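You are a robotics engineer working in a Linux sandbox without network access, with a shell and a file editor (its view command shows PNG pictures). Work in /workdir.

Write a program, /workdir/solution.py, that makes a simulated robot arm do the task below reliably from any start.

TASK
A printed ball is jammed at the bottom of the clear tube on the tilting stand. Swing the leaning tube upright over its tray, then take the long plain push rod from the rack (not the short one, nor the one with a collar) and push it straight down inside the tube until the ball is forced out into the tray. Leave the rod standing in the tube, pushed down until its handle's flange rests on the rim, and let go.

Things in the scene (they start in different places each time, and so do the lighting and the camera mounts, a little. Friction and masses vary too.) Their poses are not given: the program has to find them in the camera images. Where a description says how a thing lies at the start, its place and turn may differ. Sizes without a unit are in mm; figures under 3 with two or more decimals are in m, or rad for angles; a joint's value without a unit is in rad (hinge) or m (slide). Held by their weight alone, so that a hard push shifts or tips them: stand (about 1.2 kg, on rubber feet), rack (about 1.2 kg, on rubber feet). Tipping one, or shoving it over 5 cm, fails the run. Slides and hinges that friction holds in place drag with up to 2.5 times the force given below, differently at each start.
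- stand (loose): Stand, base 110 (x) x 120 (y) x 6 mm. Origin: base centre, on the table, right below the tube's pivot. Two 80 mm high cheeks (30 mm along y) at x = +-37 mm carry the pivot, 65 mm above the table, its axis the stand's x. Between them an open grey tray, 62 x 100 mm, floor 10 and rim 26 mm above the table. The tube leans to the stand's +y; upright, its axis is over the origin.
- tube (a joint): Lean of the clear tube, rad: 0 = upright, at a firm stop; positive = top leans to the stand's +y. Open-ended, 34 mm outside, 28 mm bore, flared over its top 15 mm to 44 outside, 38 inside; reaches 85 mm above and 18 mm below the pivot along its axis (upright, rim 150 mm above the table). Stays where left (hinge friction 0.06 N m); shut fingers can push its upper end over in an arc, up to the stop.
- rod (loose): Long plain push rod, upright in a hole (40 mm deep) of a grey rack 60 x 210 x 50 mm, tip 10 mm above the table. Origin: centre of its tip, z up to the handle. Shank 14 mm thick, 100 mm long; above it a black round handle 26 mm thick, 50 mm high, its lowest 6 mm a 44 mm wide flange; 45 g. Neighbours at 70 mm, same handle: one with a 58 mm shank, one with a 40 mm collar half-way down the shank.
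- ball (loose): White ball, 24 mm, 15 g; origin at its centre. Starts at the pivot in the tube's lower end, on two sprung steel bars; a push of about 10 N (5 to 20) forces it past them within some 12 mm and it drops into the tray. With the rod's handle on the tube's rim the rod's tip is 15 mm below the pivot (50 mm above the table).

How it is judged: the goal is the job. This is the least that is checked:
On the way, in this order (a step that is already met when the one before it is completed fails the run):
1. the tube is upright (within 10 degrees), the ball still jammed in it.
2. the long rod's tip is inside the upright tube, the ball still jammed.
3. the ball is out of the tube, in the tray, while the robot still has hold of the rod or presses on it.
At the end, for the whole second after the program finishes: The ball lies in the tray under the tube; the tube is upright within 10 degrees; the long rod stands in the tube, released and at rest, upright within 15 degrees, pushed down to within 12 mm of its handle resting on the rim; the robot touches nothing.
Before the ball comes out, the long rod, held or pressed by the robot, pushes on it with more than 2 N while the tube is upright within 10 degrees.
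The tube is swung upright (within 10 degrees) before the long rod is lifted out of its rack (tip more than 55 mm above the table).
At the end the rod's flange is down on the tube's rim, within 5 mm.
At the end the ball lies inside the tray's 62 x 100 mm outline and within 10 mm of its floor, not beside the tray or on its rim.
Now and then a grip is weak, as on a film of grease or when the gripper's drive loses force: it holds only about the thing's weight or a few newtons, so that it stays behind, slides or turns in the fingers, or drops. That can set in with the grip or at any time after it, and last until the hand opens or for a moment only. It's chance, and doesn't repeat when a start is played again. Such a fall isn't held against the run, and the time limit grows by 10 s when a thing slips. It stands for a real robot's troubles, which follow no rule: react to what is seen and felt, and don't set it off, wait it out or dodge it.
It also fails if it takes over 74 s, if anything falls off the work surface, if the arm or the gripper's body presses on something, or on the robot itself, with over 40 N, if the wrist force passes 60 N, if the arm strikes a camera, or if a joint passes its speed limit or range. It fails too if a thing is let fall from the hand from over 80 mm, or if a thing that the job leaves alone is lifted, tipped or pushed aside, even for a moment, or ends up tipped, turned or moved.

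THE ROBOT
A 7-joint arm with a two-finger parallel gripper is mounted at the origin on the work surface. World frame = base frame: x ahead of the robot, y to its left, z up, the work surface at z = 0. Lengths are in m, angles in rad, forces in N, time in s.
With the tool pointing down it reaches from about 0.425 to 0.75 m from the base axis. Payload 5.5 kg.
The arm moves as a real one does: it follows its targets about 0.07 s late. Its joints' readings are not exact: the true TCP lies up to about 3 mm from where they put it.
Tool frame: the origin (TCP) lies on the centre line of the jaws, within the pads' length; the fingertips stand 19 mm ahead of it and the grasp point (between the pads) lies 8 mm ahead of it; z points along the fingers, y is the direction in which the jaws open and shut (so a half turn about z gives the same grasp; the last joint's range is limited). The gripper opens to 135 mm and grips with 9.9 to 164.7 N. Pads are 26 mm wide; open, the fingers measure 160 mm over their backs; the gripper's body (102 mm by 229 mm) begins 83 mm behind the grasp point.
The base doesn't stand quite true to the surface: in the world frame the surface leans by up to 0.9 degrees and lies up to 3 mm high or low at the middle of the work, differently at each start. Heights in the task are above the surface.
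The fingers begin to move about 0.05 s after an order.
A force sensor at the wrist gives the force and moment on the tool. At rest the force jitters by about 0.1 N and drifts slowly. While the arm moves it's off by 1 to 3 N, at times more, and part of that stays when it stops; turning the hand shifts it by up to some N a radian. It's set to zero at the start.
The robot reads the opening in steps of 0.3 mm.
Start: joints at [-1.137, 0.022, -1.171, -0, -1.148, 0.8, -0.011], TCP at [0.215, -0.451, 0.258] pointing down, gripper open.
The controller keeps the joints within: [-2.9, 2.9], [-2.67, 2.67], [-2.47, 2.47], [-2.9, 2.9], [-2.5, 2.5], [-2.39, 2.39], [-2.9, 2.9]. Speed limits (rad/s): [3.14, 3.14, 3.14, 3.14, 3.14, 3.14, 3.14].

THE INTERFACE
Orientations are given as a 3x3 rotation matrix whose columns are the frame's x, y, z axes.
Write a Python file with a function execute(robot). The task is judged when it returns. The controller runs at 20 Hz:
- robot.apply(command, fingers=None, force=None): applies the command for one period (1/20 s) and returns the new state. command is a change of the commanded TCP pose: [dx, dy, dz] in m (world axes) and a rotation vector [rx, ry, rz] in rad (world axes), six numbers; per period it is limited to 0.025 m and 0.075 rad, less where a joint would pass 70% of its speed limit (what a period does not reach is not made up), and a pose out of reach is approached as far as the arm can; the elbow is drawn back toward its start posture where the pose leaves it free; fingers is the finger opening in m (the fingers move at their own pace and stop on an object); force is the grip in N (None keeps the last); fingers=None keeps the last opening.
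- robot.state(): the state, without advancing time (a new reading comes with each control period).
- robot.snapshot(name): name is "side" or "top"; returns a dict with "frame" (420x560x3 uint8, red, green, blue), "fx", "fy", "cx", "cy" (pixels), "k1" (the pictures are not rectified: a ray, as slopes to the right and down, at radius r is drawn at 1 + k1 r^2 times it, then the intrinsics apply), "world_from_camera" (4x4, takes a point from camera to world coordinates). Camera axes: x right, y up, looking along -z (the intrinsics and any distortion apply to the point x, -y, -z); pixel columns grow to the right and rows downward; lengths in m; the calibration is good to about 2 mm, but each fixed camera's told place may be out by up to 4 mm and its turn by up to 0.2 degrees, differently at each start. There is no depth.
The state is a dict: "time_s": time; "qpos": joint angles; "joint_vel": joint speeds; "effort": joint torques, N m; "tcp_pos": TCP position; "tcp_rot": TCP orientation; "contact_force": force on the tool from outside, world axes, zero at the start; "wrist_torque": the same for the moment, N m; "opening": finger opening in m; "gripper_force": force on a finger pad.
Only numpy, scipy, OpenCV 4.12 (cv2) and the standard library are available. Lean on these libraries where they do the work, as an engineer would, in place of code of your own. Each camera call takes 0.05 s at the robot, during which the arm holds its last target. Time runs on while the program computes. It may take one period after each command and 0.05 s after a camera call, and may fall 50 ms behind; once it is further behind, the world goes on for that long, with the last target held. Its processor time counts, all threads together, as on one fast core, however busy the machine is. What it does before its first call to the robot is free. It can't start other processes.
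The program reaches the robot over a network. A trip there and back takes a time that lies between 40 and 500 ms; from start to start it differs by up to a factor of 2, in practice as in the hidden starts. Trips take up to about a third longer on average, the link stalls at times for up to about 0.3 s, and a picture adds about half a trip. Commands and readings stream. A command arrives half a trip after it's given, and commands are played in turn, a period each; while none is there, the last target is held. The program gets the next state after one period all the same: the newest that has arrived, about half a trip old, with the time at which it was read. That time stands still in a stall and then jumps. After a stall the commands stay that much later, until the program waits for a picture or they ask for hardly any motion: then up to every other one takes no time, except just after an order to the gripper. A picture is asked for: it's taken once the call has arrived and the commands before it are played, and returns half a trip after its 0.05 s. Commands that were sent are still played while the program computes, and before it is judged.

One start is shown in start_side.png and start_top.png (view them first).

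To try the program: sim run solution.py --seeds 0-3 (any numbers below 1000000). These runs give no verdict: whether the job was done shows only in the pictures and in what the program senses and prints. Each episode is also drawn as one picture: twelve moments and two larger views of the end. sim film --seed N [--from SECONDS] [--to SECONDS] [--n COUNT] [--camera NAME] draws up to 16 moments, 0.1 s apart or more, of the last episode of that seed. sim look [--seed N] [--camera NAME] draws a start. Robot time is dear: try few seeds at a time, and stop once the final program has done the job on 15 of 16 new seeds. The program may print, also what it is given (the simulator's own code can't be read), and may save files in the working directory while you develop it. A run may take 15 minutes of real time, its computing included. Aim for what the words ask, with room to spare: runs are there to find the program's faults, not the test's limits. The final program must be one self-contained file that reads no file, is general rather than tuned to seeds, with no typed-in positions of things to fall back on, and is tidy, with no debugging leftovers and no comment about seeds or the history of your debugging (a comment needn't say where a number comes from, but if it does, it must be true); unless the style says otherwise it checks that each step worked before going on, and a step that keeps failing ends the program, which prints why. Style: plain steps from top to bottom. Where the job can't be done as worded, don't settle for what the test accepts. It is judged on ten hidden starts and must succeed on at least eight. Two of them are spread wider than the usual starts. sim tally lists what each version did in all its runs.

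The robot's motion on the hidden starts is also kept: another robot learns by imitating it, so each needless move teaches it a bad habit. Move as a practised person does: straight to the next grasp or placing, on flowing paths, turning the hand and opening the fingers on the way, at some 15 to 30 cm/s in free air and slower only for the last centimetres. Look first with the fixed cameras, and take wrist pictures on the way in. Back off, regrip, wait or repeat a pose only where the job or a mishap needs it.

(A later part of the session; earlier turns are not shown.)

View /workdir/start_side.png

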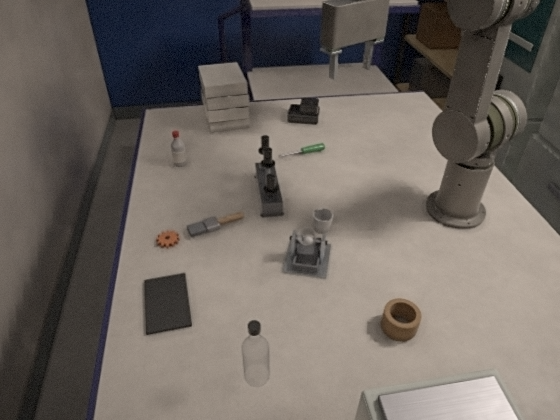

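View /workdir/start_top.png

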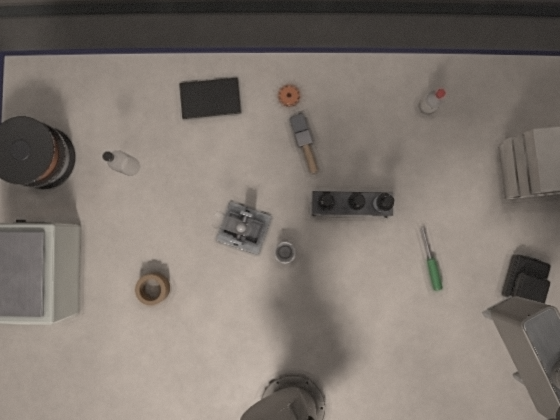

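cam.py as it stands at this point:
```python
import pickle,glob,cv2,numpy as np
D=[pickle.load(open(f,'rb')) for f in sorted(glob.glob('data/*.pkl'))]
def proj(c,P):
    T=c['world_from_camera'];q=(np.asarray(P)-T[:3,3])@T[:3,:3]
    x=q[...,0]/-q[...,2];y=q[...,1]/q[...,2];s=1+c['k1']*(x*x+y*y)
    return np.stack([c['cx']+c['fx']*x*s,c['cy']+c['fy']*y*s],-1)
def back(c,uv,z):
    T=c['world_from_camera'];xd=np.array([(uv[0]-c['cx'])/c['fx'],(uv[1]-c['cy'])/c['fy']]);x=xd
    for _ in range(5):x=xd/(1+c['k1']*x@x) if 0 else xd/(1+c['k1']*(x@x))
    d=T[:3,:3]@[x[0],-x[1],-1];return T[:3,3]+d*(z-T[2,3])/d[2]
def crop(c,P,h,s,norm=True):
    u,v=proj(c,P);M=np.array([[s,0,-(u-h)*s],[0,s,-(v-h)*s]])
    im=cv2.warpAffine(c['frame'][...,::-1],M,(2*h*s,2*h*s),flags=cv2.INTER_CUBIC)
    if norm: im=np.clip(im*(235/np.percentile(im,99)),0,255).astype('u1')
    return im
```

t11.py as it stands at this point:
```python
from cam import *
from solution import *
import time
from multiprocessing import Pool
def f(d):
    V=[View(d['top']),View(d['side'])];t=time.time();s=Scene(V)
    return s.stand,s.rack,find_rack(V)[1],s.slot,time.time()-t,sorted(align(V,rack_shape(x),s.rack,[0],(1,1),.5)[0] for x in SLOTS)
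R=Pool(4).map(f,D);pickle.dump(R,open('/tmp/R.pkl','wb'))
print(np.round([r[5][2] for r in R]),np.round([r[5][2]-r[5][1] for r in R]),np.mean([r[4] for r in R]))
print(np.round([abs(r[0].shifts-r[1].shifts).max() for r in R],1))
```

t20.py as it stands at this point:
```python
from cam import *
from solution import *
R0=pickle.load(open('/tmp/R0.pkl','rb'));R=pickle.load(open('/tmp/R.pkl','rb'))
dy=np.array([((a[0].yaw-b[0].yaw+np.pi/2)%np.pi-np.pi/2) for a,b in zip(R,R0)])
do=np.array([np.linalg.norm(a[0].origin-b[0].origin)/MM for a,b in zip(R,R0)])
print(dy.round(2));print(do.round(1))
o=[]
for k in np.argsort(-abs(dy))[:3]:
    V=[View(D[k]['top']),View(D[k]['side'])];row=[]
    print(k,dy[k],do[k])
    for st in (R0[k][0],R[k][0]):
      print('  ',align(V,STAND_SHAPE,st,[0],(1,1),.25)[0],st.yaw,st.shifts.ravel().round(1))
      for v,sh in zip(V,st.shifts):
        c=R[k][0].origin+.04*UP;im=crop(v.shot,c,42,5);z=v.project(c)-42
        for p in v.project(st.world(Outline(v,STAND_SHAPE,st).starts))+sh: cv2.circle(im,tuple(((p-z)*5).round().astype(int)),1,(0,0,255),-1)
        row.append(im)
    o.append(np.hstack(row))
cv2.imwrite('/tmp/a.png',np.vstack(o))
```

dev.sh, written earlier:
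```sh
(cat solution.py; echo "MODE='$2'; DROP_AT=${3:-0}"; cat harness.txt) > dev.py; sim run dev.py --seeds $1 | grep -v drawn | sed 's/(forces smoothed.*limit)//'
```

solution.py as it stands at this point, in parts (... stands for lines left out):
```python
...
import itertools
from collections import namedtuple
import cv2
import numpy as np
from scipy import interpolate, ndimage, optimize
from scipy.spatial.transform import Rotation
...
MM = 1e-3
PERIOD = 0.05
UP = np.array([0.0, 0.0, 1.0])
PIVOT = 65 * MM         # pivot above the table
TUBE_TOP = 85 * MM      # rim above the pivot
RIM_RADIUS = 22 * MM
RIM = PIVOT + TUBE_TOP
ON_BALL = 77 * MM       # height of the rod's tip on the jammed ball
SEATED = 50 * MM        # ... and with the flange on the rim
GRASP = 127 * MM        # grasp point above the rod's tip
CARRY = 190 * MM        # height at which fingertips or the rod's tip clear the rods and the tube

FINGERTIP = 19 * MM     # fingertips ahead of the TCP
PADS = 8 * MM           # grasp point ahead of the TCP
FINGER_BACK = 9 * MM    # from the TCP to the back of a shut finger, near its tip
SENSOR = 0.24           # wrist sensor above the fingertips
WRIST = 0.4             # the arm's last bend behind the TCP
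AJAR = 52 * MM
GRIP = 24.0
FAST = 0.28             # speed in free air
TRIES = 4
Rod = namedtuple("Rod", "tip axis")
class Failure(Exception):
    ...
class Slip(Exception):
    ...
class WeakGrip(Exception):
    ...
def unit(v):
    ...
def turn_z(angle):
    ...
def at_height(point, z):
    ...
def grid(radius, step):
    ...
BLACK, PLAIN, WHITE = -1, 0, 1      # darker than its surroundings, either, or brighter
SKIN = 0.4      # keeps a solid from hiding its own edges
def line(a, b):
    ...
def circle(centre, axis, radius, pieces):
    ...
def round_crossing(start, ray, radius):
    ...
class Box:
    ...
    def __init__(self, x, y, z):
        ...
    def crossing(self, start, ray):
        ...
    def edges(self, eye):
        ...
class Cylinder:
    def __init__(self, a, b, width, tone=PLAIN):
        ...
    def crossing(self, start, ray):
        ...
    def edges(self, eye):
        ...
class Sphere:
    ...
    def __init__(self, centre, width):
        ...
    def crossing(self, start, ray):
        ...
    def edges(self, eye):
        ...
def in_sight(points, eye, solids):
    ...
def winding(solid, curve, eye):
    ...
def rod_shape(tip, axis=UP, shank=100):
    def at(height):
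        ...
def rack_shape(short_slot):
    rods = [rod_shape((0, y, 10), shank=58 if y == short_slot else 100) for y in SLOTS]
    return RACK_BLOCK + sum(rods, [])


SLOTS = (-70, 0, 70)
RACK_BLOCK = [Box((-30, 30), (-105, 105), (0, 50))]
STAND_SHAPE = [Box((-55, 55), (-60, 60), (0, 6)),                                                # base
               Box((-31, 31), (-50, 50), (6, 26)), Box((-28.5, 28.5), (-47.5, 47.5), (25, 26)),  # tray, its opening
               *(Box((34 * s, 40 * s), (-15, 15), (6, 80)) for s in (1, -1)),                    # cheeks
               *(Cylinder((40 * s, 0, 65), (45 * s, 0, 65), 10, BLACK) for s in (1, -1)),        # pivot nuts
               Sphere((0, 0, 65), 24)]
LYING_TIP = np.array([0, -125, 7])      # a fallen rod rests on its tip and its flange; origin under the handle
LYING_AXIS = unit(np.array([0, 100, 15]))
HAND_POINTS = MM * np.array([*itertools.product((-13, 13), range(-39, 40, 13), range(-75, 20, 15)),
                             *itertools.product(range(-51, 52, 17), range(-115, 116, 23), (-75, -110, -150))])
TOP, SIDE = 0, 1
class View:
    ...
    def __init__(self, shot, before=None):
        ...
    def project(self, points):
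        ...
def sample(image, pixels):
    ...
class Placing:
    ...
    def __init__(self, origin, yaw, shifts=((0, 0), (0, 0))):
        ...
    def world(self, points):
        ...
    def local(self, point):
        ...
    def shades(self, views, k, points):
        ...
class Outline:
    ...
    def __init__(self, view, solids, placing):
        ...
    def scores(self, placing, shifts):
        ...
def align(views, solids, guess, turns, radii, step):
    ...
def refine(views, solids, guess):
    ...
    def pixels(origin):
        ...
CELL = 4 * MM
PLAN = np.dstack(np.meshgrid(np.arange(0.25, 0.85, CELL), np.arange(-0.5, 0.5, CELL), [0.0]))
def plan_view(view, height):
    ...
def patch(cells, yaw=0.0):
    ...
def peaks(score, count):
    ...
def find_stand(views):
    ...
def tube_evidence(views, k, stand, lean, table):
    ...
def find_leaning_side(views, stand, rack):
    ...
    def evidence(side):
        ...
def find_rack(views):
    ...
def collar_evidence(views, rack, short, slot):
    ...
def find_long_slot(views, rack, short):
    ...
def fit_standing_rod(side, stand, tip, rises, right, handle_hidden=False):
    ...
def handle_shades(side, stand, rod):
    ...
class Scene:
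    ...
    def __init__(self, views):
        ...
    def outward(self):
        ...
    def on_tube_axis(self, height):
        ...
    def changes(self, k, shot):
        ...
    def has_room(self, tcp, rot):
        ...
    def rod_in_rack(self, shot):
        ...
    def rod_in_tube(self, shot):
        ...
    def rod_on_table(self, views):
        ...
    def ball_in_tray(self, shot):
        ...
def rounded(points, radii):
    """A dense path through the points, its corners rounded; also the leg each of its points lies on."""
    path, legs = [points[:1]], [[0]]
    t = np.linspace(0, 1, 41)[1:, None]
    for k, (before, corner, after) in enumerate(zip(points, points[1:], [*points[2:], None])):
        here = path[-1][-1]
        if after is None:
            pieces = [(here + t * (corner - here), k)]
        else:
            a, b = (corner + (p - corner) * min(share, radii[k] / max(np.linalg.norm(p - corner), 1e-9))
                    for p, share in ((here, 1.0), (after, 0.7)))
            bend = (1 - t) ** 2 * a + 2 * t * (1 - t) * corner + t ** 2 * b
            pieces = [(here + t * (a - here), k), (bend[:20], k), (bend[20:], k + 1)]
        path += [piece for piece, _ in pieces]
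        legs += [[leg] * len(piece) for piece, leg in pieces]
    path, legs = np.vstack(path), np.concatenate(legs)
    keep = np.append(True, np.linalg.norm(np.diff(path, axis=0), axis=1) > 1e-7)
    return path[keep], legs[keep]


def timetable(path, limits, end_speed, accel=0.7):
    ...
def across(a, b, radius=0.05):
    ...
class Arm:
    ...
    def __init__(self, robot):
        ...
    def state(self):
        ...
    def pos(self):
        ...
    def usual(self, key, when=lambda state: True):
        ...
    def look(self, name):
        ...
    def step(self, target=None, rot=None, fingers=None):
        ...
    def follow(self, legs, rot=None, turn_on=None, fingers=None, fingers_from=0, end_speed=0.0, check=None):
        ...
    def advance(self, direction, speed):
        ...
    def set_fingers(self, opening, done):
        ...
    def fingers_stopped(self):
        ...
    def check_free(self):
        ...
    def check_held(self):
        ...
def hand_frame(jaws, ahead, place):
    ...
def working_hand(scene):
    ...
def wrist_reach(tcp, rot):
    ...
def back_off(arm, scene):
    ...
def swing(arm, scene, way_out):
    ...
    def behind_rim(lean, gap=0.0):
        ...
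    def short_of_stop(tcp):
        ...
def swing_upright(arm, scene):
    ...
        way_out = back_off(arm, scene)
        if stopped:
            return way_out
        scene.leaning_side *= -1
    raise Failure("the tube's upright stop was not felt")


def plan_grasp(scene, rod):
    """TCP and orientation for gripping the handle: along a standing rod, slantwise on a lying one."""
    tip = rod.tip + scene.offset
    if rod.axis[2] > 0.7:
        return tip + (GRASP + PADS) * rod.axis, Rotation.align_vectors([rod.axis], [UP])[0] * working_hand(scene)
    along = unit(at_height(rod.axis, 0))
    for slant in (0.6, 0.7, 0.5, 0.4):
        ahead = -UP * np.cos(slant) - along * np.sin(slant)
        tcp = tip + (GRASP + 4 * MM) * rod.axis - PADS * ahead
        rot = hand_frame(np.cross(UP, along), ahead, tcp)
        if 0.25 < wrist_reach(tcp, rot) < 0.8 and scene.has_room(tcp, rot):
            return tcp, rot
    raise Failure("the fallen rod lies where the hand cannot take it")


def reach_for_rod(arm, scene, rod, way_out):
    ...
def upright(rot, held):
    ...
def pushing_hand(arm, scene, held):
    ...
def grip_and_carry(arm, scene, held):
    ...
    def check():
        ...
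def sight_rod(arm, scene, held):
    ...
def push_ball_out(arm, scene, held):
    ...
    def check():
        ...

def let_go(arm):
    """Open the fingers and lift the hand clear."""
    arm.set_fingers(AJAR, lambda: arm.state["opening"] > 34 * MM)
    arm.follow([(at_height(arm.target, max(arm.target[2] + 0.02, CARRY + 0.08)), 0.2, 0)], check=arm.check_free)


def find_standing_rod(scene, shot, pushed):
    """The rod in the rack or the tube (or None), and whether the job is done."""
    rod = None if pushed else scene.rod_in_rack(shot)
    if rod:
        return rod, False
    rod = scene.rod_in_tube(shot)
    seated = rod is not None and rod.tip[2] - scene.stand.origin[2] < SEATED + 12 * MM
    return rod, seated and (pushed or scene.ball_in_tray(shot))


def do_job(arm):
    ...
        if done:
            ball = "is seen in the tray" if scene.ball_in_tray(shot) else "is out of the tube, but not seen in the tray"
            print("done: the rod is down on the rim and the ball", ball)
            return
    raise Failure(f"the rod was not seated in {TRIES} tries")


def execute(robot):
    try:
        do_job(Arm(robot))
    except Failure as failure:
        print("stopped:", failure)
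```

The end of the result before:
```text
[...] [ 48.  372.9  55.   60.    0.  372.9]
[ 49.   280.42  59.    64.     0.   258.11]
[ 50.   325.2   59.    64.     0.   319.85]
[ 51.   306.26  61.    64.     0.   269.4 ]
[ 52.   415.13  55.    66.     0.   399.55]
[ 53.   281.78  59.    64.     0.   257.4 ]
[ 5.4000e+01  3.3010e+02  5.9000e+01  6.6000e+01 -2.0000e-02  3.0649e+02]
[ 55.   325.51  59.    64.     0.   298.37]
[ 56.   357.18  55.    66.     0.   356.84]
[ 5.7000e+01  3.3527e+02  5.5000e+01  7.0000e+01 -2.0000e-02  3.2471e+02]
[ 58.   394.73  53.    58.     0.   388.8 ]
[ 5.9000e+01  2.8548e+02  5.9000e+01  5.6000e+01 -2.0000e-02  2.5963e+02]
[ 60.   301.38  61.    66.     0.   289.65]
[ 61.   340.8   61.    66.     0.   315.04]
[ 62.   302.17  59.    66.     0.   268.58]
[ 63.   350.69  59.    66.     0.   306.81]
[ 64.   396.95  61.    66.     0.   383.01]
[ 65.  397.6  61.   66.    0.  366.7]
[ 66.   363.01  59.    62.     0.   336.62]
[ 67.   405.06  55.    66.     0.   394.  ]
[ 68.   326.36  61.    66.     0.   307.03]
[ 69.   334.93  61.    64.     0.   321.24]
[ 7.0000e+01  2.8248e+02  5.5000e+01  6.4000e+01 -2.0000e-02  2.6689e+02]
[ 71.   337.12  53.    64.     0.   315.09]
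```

```bash
cd /workdir && cat > t22.py <<'E'
from cam import *
import solution as S
from solution import *
from multiprocessing import Pool
rest=STAND_SHAPE[1:]
M={'55x60':[Box((-55,55),(-60,60),(0,6))],
'59x64':[Box((-59,59),(-64,64),(0,6))],
'60x65':[Box((-60,60),(-65,65),(0,6))],
'58x63':[Box((-58,58),(-63,63),(0,6))],
'59x64 h3':[Box((-59,59),(-64,64),(0,3))],
'both59':[Box((-55,55),(-60,60),(0,6)),Box((-59,59),(-64,64),(0,1))],
'both60':[Box((-55,55),(-60,60),(0,6)),Box((-60,60),(-65,65),(0,1))],
'both60 3':[Box((-55,55),(-60,60),(0,6)),Box((-60,60),(-65,65),(0,3))],
}
R=pickle.load(open('/tmp/R.pkl','rb'))
Ls={}
for f in sorted(glob.glob('logs/*')+glob.glob('old/*')):
    if int(f[-13:-4])<=215400000: continue
    L=pickle.load(open(f,'rb'));V=[View(s[2]) for s in L['shots'][:2]];st=find_stand(V)
    P=np.array([st.local(s[2]['tcp_pos']) for s in L['steps']]);T=np.array([s[2]['wrist_torque']@st.axes for s in L['steps']]);op=np.array([s[2]['opening'] for s in L['steps']])
    m=(op<.002)&(P[:,2]<170)&(P[:,1]>0)&(T[:,0]/.24>3.0)&(P[:,1]<39)&(np.arange(len(P))<170)
    if m.any(): Ls[tuple(st.origin.round(4))]=(V,L['steps'][m.argmax()][2]['tcp_pos'])
def g(name):
    S.STAND_SHAPE=M[name]+rest
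    sc=[];sh=[];z=[];yy=[]
    for d,r in zip(D,R):
        V=[View(d['top']),View(d['side'])];st=find_stand(V);sc.append(align(V,S.STAND_SHAPE,st,[0],(1,1),.25)[0]);sh.append((st.shifts-r[1].shifts).ravel());z.append(st.origin[2]/MM);yy.append(st.yaw)
    v=np.array([abs(find_stand(V).local(p)[1]) for V,p in Ls.values()])
    return name,np.mean(sc).round(),np.min(sc).round(),np.mean(sh,0).round(2),np.std(sh,0).round(2),np.mean(z).round(1),np.std(z).round(1),len(v),v.mean().round(1),v.std().round(2),yy[63]
for r in Pool(4).map(g,M):print(*r)
E
python3 t22.py
```

```text
55x60 322.0 231.0 [ 0.06  0.03 -0.02  0.11] [0.47 0.34 0.33 0.67] -0.1 1.3 33 31.2 2.11 -0.40269908169872415
59x64 337.0 264.0 [ 0.02  0.06 -0.05  0.06] [0.47 0.32 0.31 0.66] -0.1 1.3 33 31.5 2.04 -0.40269908169872415
60x65 338.0 254.0 [-0.1   0.02 -0.04 -0.1 ] [0.47 0.32 0.3  0.65] 0.2 1.2 33 31.4 2.08 -0.40269908169872415
58x63 332.0 259.0 [ 0.04  0.09 -0.08  0.1 ] [0.48 0.36 0.33 0.67] -0.1 1.3 33 31.5 2.15 -0.40269908169872415
59x64 h3 345.0 273.0 [-0.13  0.04 -0.06 -0.14] [0.44 0.31 0.31 0.63] 0.2 1.2 33 31.9 2.11 -0.41269908169872416
both59 401.0 298.0 [-0.18  0.02 -0.05 -0.2 ] [0.43 0.31 0.31 0.61] 0.3 1.2 33 31.8 2.13 -0.41269908169872416
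both60 403.0 296.0 [-0.26 -0.03 -0.02 -0.32] [0.44 0.31 0.29 0.62] 0.5 1.2 33 31.9 2.22 -0.41269908169872416
both60 3 391.0 293.0 [-0.18 -0.02 -0.01 -0.21] [0.47 0.31 0.29 0.64] 0.4 1.2 33 31.6 2.13 -0.41269908169872416
```

```bash
cd /workdir && cp solution.py prev_solution.py && python3 - <<'E'
s=open('solution.py').read()
def rep(a,b):
    global s
    assert s.count(a)==1,a
    s=s.replace(a,b)
rep("STAND_SHAPE = [Box((-55, 55), (-60, 60), (0, 6)),                                                # base\n",
    "STAND_SHAPE = [Box((-55, 55), (-60, 60), (0, 6)), Box((-59, 59), (-64, 64), (0, 1)),             # base, its fringe\n")
rep("FINGER_BACK = 9 * MM    # from","FINGER_BACK = 9.5 * MM  # from")
rep("for k, (before, corner, after) in enumerate(zip(points, points[1:], [*points[2:], None])):",
    "for k, (corner, after) in enumerate(zip(points[1:], [*points[2:], None])):")
rep("""    if rod.axis[2] > 0.7:
        return tip""","""    if is_standing(rod):
        return tip""")
rep("def plan_grasp(scene, rod):","""def is_standing(rod):
    return rod.axis[2] > 0.7


def plan_grasp(scene, rod):""")
i=s.index("def find_standing_rod");j=s.index("def execute")
s=s[:i]+'''def find_rod(arm, scene, pushed):
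    """Look for the released rod in the rack, in the tube and on the table. Returns it and the last side picture."""
    def standing(shot):
        return (None if pushed else scene.rod_in_rack(shot)) or scene.rod_in_tube(shot)

    side = arm.look("side")
    rod = standing(side)
    if rod is None:
        # The arm hides the table from above, and may hide the rod from the side.
        arm.follow(across(arm.target, arm.home), working_hand(scene), check=arm.check_free)
        top, side = arm.look("top"), arm.look("side")
        rod = standing(side) or scene.rod_on_table([scene.changes(TOP, top), scene.changes(SIDE, side)])
    if rod is None:
        raise Failure("the rod has fallen and is not found lying on the table")
    return rod, side


def is_seated(scene, rod):
    """Whether the rod stands in the tube, nearer to its place on the rim than to resting on the ball."""
    tip = rod.tip - scene.stand.origin
    return is_standing(rod) and np.hypot(*tip[:2]) < 0.05 and tip[2] < (SEATED + ON_BALL) / 2


def do_job(arm):
    scene = Scene([View(arm.look("top")), View(arm.look("side"))])
    way_out = swing_upright(arm, scene)
    rod = scene.racked_rod
    for _ in range(TRIES):
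        try:
            held = reach_for_rod(arm, scene, rod, way_out)
            grip_and_carry(arm, scene, held)
            held = sight_rod(arm, scene, held)
            push_ball_out(arm, scene, held)
            pushed = True
        except Slip as slip:
            print("slip:", slip)
            pushed = False
        let_go(arm)
        over_stand = np.hypot(*(arm.target - scene.stand.origin)[:2]) < 0.07

        rod, side = find_rod(arm, scene, pushed)
        ball_seen = scene.ball_in_tray(side)
        if is_seated(scene, rod) and (pushed or ball_seen):
            print("done: the rod is down on the rim and the ball",
                  "is seen in the tray" if ball_seen else "is out of the tube, but not seen in the tray")
            return
        # A rod that fell over the stand may have knocked the tube, which shows too faintly to tell.
        way_out = swing_upright(arm, scene) if over_stand and not is_standing(rod) else []
    raise Failure(f"the rod was not seated in {TRIES} tries")


'''+s[j:]
open('solution.py','w').write(s)
h=open('harness.txt').read()
h=h.replace("if d[2] > .03 if mode == 'stay'","if (d[2] > .03 or f['want'] > 0) if mode == 'stay'")
open('harness.txt','w').write(h)
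E
awk 'length>120' solution.py; python3 -m pyflakes solution.py 2>&1 | head; cp /tmp/R.pkl /tmp/R1.pkl; python3 t11.py; python3 - <<'E'
from cam import *
from solution import *
R0=pickle.load(open('/tmp/R1.pkl','rb'));R=pickle.load(open('/tmp/R.pkl','rb'))
print(max(abs((a[0].yaw-b[0].yaw+np.pi/2)%np.pi-np.pi/2) for a,b in zip(R,R0)),max(np.linalg.norm(a[0].origin-b[0].origin)/MM for a,b in zip(R,R0)))
print([round(Scene([View(d['top']),View(d['side'])]).outward[1],1) for d in D])
E
```

```bash
cd /workdir && bash dev.sh 301 stay; cat ends.py; cat t9.py
```

```text
[539. 494. 554. 492. 463. 515. 550. 519. 422. 461. 366. 480. 446. 425.
 439. 385. 648. 454. 509. 503. 423. 431. 502. 464. 389. 522. 434. 406.
 484. 533. 607. 458. 513. 549. 418. 415. 466. 486. 610. 495. 462. 371.
 579. 539. 525. 406. 452. 444. 501. 448. 552. 435. 511. 540. 562. 477.
 463. 571. 506. 530. 469. 474. 429. 503. 548. 538. 463. 397. 454. 497.
 429. 449.] [180. 173. 153. 141. 122. 169. 181. 130. 125. 155.  82. 175.  70.  93.
 118.  72. 126. 103. 171.  90.  81. 116.  90.  95. 119. 131. 132. 106.
 131. 163. 147. 103.  98. 182. 101.  77. 140. 185. 175. 163. 154.  82.
 164. 186. 171. 126. 112. 137.  75.  81. 154. 104. 101. 194. 162. 174.
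 144.  99. 122. 182.  99. 111.  84. 150. 167. 104. 119.  46. 156. 125.
 149. 172.] 15.12248139248954
[0.3 0.8 0.9 0.2 0.9 0.5 0.6 0.7 0.3 0.7 0.2 0.3 0.5 0.3 0.4 1.2 0.1 1.3
 0.2 0.4 0.5 0.9 0.3 0.2 1.2 0.7 0.9 0.4 0.7 0.7 0.2 0.3 1.2 0.4 0.5 0.3
 0.6 0.5 0.9 0.3 1.3 0.6 0.9 0.7 0.7 0.7 0.6 1.  1.1 0.6 0.1 0.7 0.4 0.7
 0.6 0.5 0.6 0.5 0.9 0.6 0.2 0.8 0.3 0.7 0.6 0.6 1.5 1.4 0.2 0.4 0.4 0.4]
0.09539816339744833 3.614210207658597
[np.float64(0.9), np.float64(0.9), np.float64(1.0), np.float64(0.9), np.float64(0.9), np.float64(1.0), np.float64(1.0), np.float64(0.7), np.float64(1.0), np.float64(0.9), np.float64(0.7), np.float64(0.6), np.float64(0.9), np.float64(1.0), np.float64(0.9), np.float64(0.8), np.float64(1.0), np.float64(1.0), np.float64(0.9), np.float64(1.0), np.float64(1.0), np.float64(0.9), np.float64(1.0), np.float64(1.0), np.float64(0.9), np.float64(1.0), np.float64(0.9), np.float64(0.9), np.float64(1.0), np.float64(1.0), np.float64(0.8), np.float64(1.0), np.float64(1.0), np.float64(0.9), np.float64(1.0), np.float64(1.0), np.float64(0.6), np.float64(1.0), np.float64(1.0), np.float64(1.0), np.float64(0.9), np.float64(0.9), np.float64(1.0), np.float64(0.9), np.float64(0.9), np.float64(1.0), np.float64(0.9), np.float64(0.9), np.float64(0.8), np.float64(1.0), np.float64(1.0), np.float64(1.0), np.float64(1.0), np.float64(0.9), np.float64(1.0), np.float64(1.0), np.float64(0.9), np.float64(1.0), np.float64(1.0), np.float64(0.9), np.float64(1.0), np.float64(1.0), np.float64(1.0), np.float64(0.9), np.float64(1.0), np.float64(0.9), np.float64(0.8), np.float64(1.0), np.float64(0.7), np.float64(1.0), np.float64(1.0), np.float64(0.9)]
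```

```text
seed 301: ran (18.48 s, 0.88 s of it while the program computed)
  peaks : {'wrist_N': 11.44, 'joint_speed': 0.19}
  printed:
    the grip is weak: gripping again
    done: the rod is down on the rim and the ball is seen in the tray
    logs/220097206.pkl
1 run
import sys
from cam import *
from solution import *
o=[]
for f in sys.argv[1:]:
    L=pickle.load(open(f,'rb'));V=[View(s[2]) for s in L['shots'][:2]];st=find_stand(V);s=L['shots'][-1][2]
    v=View(s);d=v.shade-V[1].shade;b=cv2.GaussianBlur(d,(0,0),2)-cv2.GaussianBlur(d,(0,0),7)
    g=np.array(list(itertools.product(range(-18,19,2),range(-38,39,2),[22])));x=sample(b,v.project(st.world(g))[None]+st.shifts[1])[0]
    im=crop(s,st.origin+.075*UP,52,4);cv2.putText(im,f[5:14]+' %.2f'%x.max(),(5,20),0,.6,(0,0,255),2);o.append(im)
o+=[0*o[0]]*(-len(o)%4)
cv2.imwrite('/tmp/a.png',np.vstack([np.hstack(o[i:i+4]) for i in range(0,len(o),4)]))
import pickle,glob,sys,time
from solution import *
np.set_printoptions(precision=1,suppress=True,linewidth=200,floatmode='fixed',sign=' ')
for f in sys.argv[1:]:
    L=pickle.load(open(f,'rb'));V=[View(s[2]) for s in L['shots'][:2]];st=find_stand(V)
    S=[(k,View(s)) for n,k,s in L['shots'] if n=='side']
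    if len(S)<2: continue
    v=S[1][1];o=Outline(v,STAND_SHAPE[:-1],st)
    g=grid(8,.25)*MM@st.axes[:,:2].T;c=st.origin+.03*UP;sh=v.project(c+g)-v.project(c)+st.shifts[1]
    mv=[g[Outline(w,STAND_SHAPE[:-1],st).scores(st,sh).argmax()]@st.axes/MM for w in(V[1],v)]
    P=np.array([st.local(s[2]['tcp_pos']) for s in L['steps']]);T=np.array([s[2]['wrist_torque']@st.axes for s in L['steps']]);F=np.array([s[2]['contact_force']@st.axes for s in L['steps']]);op=np.array([s[2]['opening'] for s in L['steps']])
    sw=(op<.002)&(P[:,2]<170)&(P[:,1]>0);k=np.argmax(sw&(T[:,0]/.24>3.4)&(P[:,1]<40));ins=(abs(op-.026)<.002)&(np.hypot(*P[:,:2].T)<15)&(P[:,2]<280)&(P[:,2]>215)
    j=np.flatnonzero(ins)[np.hypot(*T[ins,:2].T).argmax()] if ins.any() else 0
    print(f,'moved',(mv[1]-mv[0])[:2],'touch %.1f min %.1f'%(P[k,1],P[sw,1].min()),'Fmax %.1f'%(T[sw,0].max()/.24),'creepmax %.1f'%(T[max(k-14,0):k-1,0].max()/.24),'insert',P[j],np.array([-T[j,1],T[j,0]])/.35,'max lead %.1f'%0)
```

```bash
cd /workdir && sed -i 's#/tmp/R0.pkl#/tmp/R1.pkl#' t20.py && python3 t20.py | tail -9
```

View /tmp/a.png

```text
25 0.09539816339744833 2.6775259366412327
   346.3215888308241 -0.002699081698724168 [-0.4 -0.7  0.6 -0.8]
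   355.6322017947185 0.09269908169872416 [-0.7 -0.3  0.1 -1.1]
6 0.030000000000000027 0.3505014244748028
   349.0554997301937 0.12269908169872414 [ 0.4  0.5 -0.4  0.7]
   354.88688121043435 0.15269908169872415 [ 0.3  0.4 -0.3  0.5]
20 0.030000000000000027 1.369105811963398
   423.63267163060226 -0.21269908169872417 [-0.1  0.5 -0.5  0.1]
   432.0803599837819 -0.18269908169872415 [-0.1  0.8 -0.8  0.1]
```

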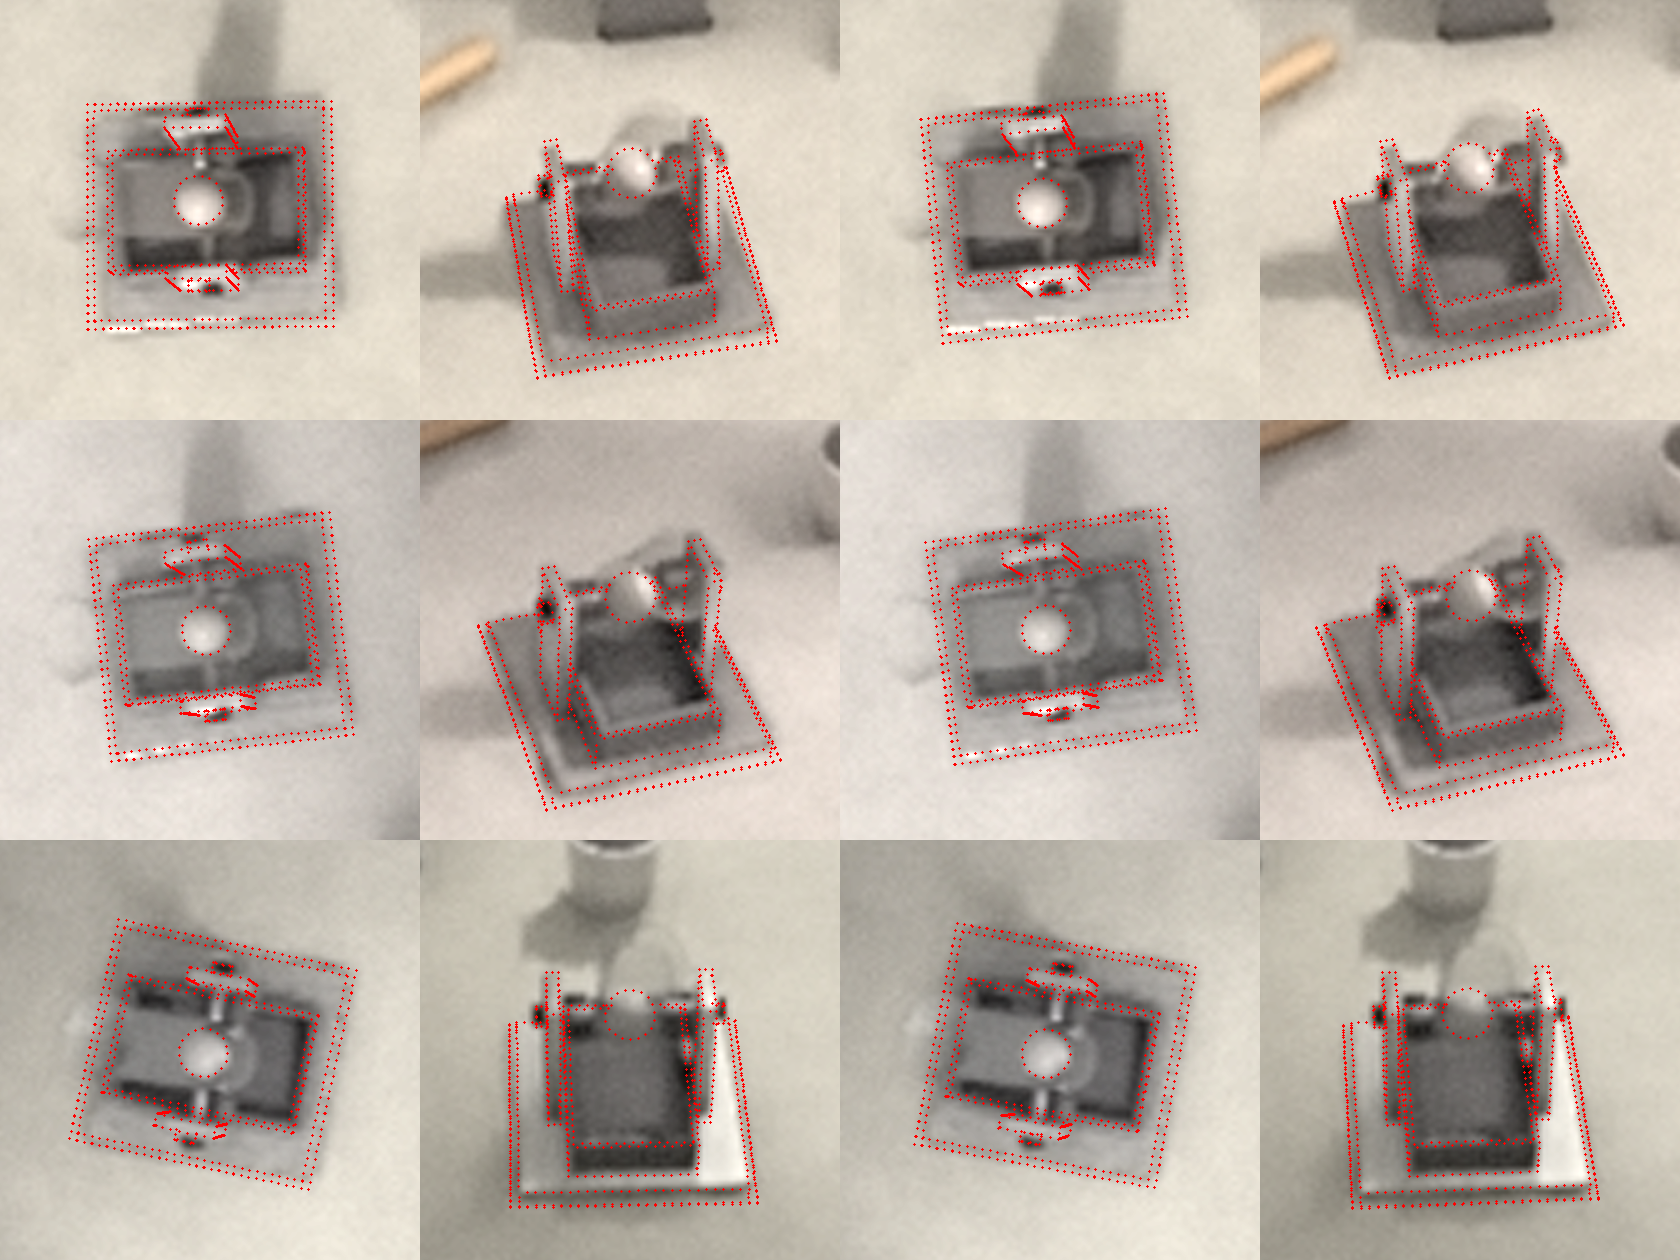

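```bash
cd /workdir && sim run solution.py --seeds 400-403
```

```text
seed 400: ran (19.76 s, 1.43 s of it while the program computed)
  peaks (forces smoothed over 0.04 s; joint_speed as a share of its limit): {'wrist_N': 14.93, 'joint_speed': 0.2}
  printed:
    done: the rod is down on the rim and the ball is seen in the tray
seed 401: ran (18.59 s, 1.32 s of it while the program computed)
  peaks (forces smoothed over 0.04 s; joint_speed as a share of its limit): {'wrist_N': 8.84, 'joint_speed': 0.24}
  printed:
    done: the rod is down on the rim and the ball is seen in the tray
seed 402: ran (18.37 s, 1.07 s of it while the program computed)
  peaks (forces smoothed over 0.04 s; joint_speed as a share of its limit): {'wrist_N': 12.72, 'joint_speed': 0.19}
  printed:
    done: the rod is down on the rim and the ball is seen in the tray
seed 403: ran (19.19 s, 0.96 s of it while the program computed)
  peaks (forces smoothed over 0.04 s; joint_speed as a share of its limit): {'wrist_N': 10.09, 'joint_speed': 0.19}
  printed:
    done: the rod is down on the rim and the ball is seen in the tray
seed 400 drawn, picture: /workdir/pics/film_121_400.png
seed 401 drawn, picture: /workdir/pics/film_121_401.png
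seed 402 drawn, picture: /workdir/pics/film_121_402.png
seed 403 drawn, picture: /workdir/pics/film_121_403.png
4 run
```

View /workdir/pics/film_121_400.png

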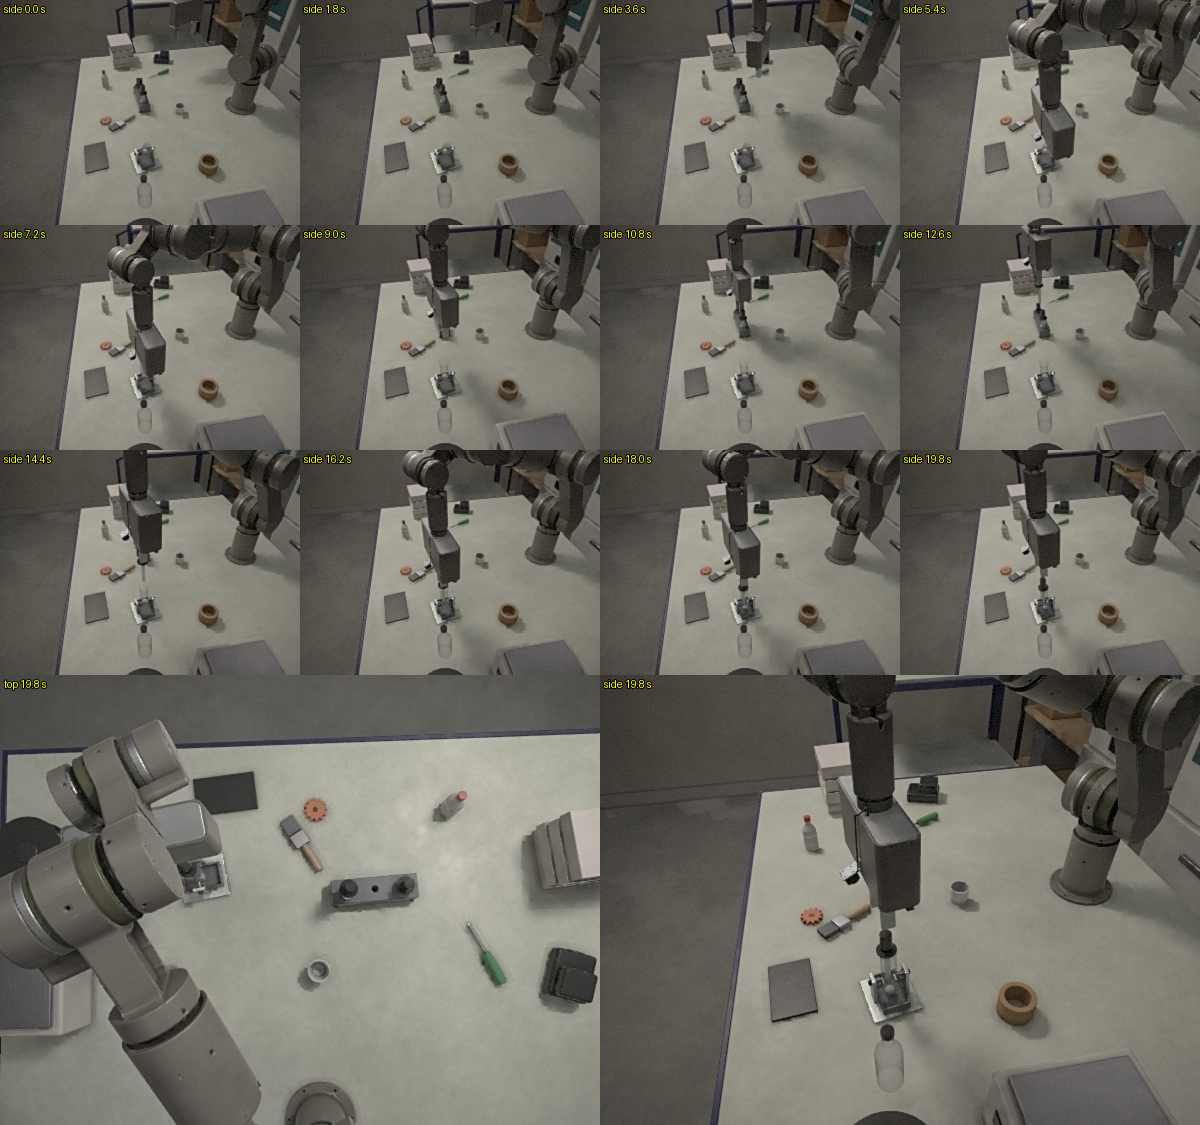

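```bash
cd /workdir && sim run solution.py --seeds 404-409 | sed 's/(forces smoothed.*limit)//' | grep -v drawn
```

```text
seed 404: ran (19.76 s, 1.11 s of it while the program computed)
  peaks : {'wrist_N': 11.91, 'joint_speed': 0.2}
  printed:
    done: the rod is down on the rim and the ball is seen in the tray
seed 405: ran (20.0 s, 1.34 s of it while the program computed)
  peaks : {'wrist_N': 14.29, 'joint_speed': 0.2}
  printed:
    done: the rod is down on the rim and the ball is seen in the tray
seed 406: ran (17.74 s, 0.96 s of it while the program computed)
  peaks : {'wrist_N': 19.6, 'joint_speed': 0.19}
  printed:
    done: the rod is down on the rim and the ball is seen in the tray
seed 407: ran (20.52 s, 0.92 s of it while the program computed)
  peaks : {'wrist_N': 11.91, 'joint_speed': 0.19}
  printed:
    done: the rod is down on the rim and the ball is seen in the tray
seed 408: ran (17.52 s, 1.26 s of it while the program computed)
  peaks : {'wrist_N': 11.05, 'joint_speed': 0.21}
  printed:
    the grip is weak: gripping again
    done: the rod is down on the rim and the ball is seen in the tray
seed 409: ran (19.08 s, 1.03 s of it while the program computed)
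  peaks : {'wrist_N': 13.7, 'joint_speed': 0.2}
  printed:
    done: the rod is down on the rim and the ball is seen in the tray
6 run
```

```bash
cd /workdir && sim run solution.py --seeds 410-415 | sed 's/(forces smoothed.*limit)//' | grep -v drawn; ls pics/*_4[01]?.png
```

```text
seed 410: ran (14.28 s, 0.92 s of it while the program computed)
  peaks : {'wrist_N': 49.0, 'joint_speed': 0.3}
  printed:
    stopped: the hand ran into something
seed 411: ran (19.37 s, 0.86 s of it while the program computed)
  peaks : {'wrist_N': 13.19, 'joint_speed': 0.19}
  printed:
    done: the rod is down on the rim and the ball is seen in the tray
seed 412: ran (19.67 s, 1.06 s of it while the program computed)
  peaks : {'wrist_N': 20.72, 'joint_speed': 0.2}
  printed:
    done: the rod is down on the rim and the ball is out of the tube, but not seen in the tray
seed 413: ran (19.56 s, 0.9 s of it while the program computed)
  peaks : {'wrist_N': 13.21, 'joint_speed': 0.19}
  printed:
    done: the rod is down on the rim and the ball is seen in the tray
seed 414: ran (19.37 s, 1.07 s of it while the program computed)
  peaks : {'wrist_N': 13.11, 'joint_speed': 0.19}
  printed:
    done: the rod is down on the rim and the ball is seen in the tray
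seed 415: ran (18.85 s, 0.97 s of it while the program computed)
  peaks : {'wrist_N': 13.98, 'joint_speed': 0.19}
  printed:
    done: the rod is down on the rim and the ball is out of the tube, but not seen in the tray
6 run
pics/film_121_400.png
pics/film_121_401.png
pics/film_121_402.png
pics/film_121_403.png
pics/film_127_404.png
pics/film_127_405.png
pics/film_127_406.png
pics/film_127_407.png
pics/film_127_408.png
pics/film_127_409.png
pics/film_133_410.png
pics/film_133_411.png
pics/film_133_412.png
pics/film_133_413.png
pics/film_133_414.png
pics/film_133_415.png
```

View /workdir/pics/film_133_410.png

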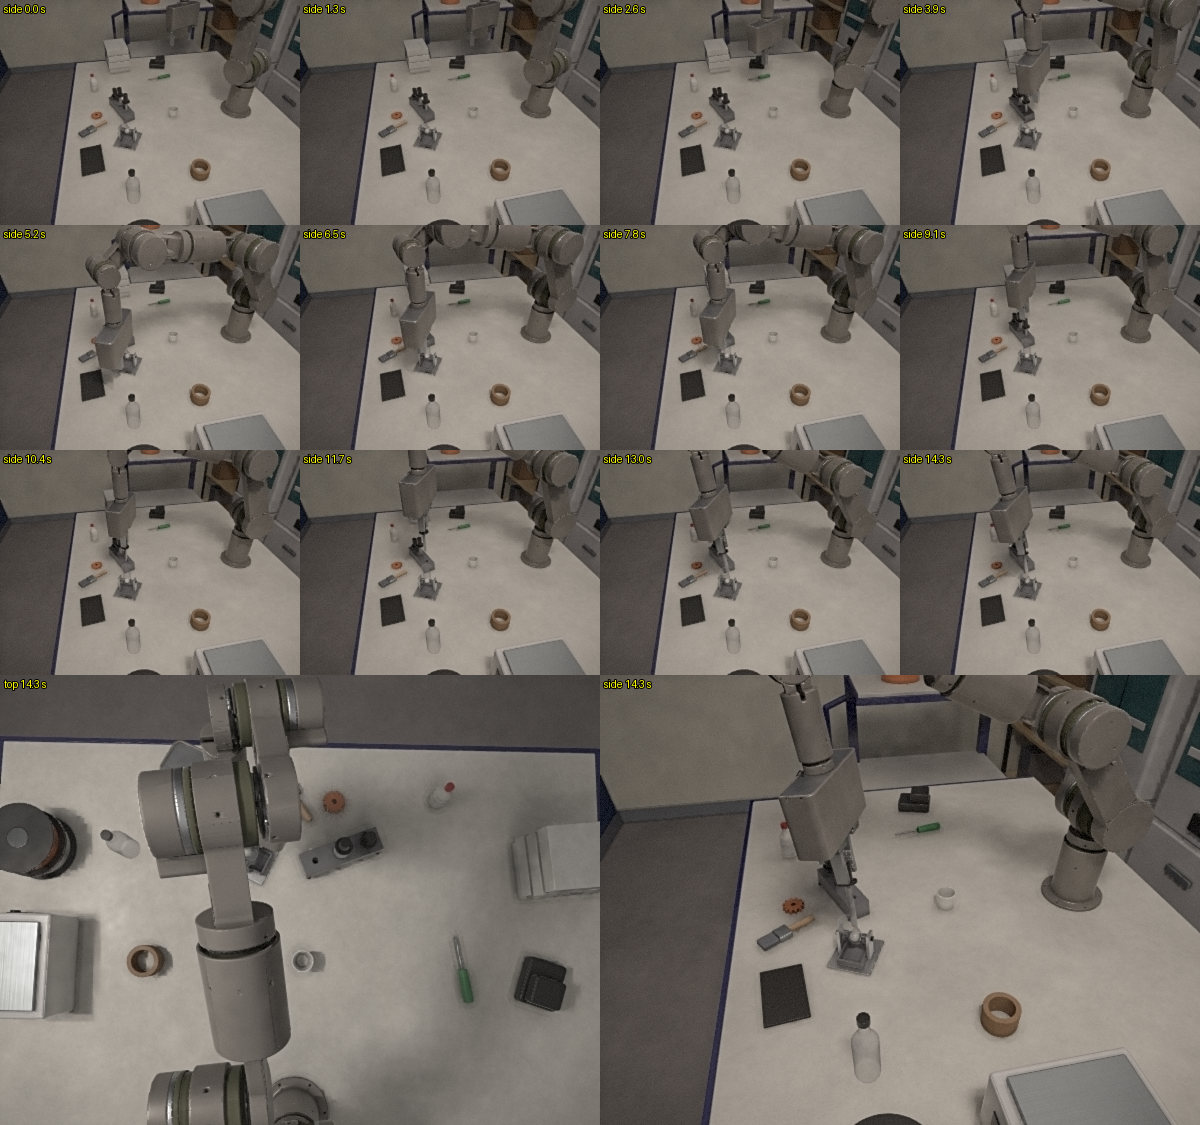

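```bash
cd /workdir && bash dev.sh 410; cat shots.py; ls logs | wc -l; ls old | wc -l
```

```text
seed 410: ran (13.96 s, 0.72 s of it while the program computed)
  peaks : {'wrist_N': 60.43, 'joint_speed': 0.32}
  printed:
    the grip is weak: gripping again
    stopped: the hand ran into something
    logs/220375350.pkl
1 run
import sys
from cam import *
rows=[]
for f in sys.argv[1:]:
    L=pickle.load(open(f,'rb'));o=[]
    for n,k,s in L['shots']:
        if n=='side' and k>0: o.append(crop(s,L['steps'][k-1][2]['tcp_pos']-[0,0,.12],70,4))
    rows.append(np.hstack((o+[0*o[0]]*3)[:3]))
cv2.imwrite('/tmp/a.png',np.vstack(rows))
6
38
```

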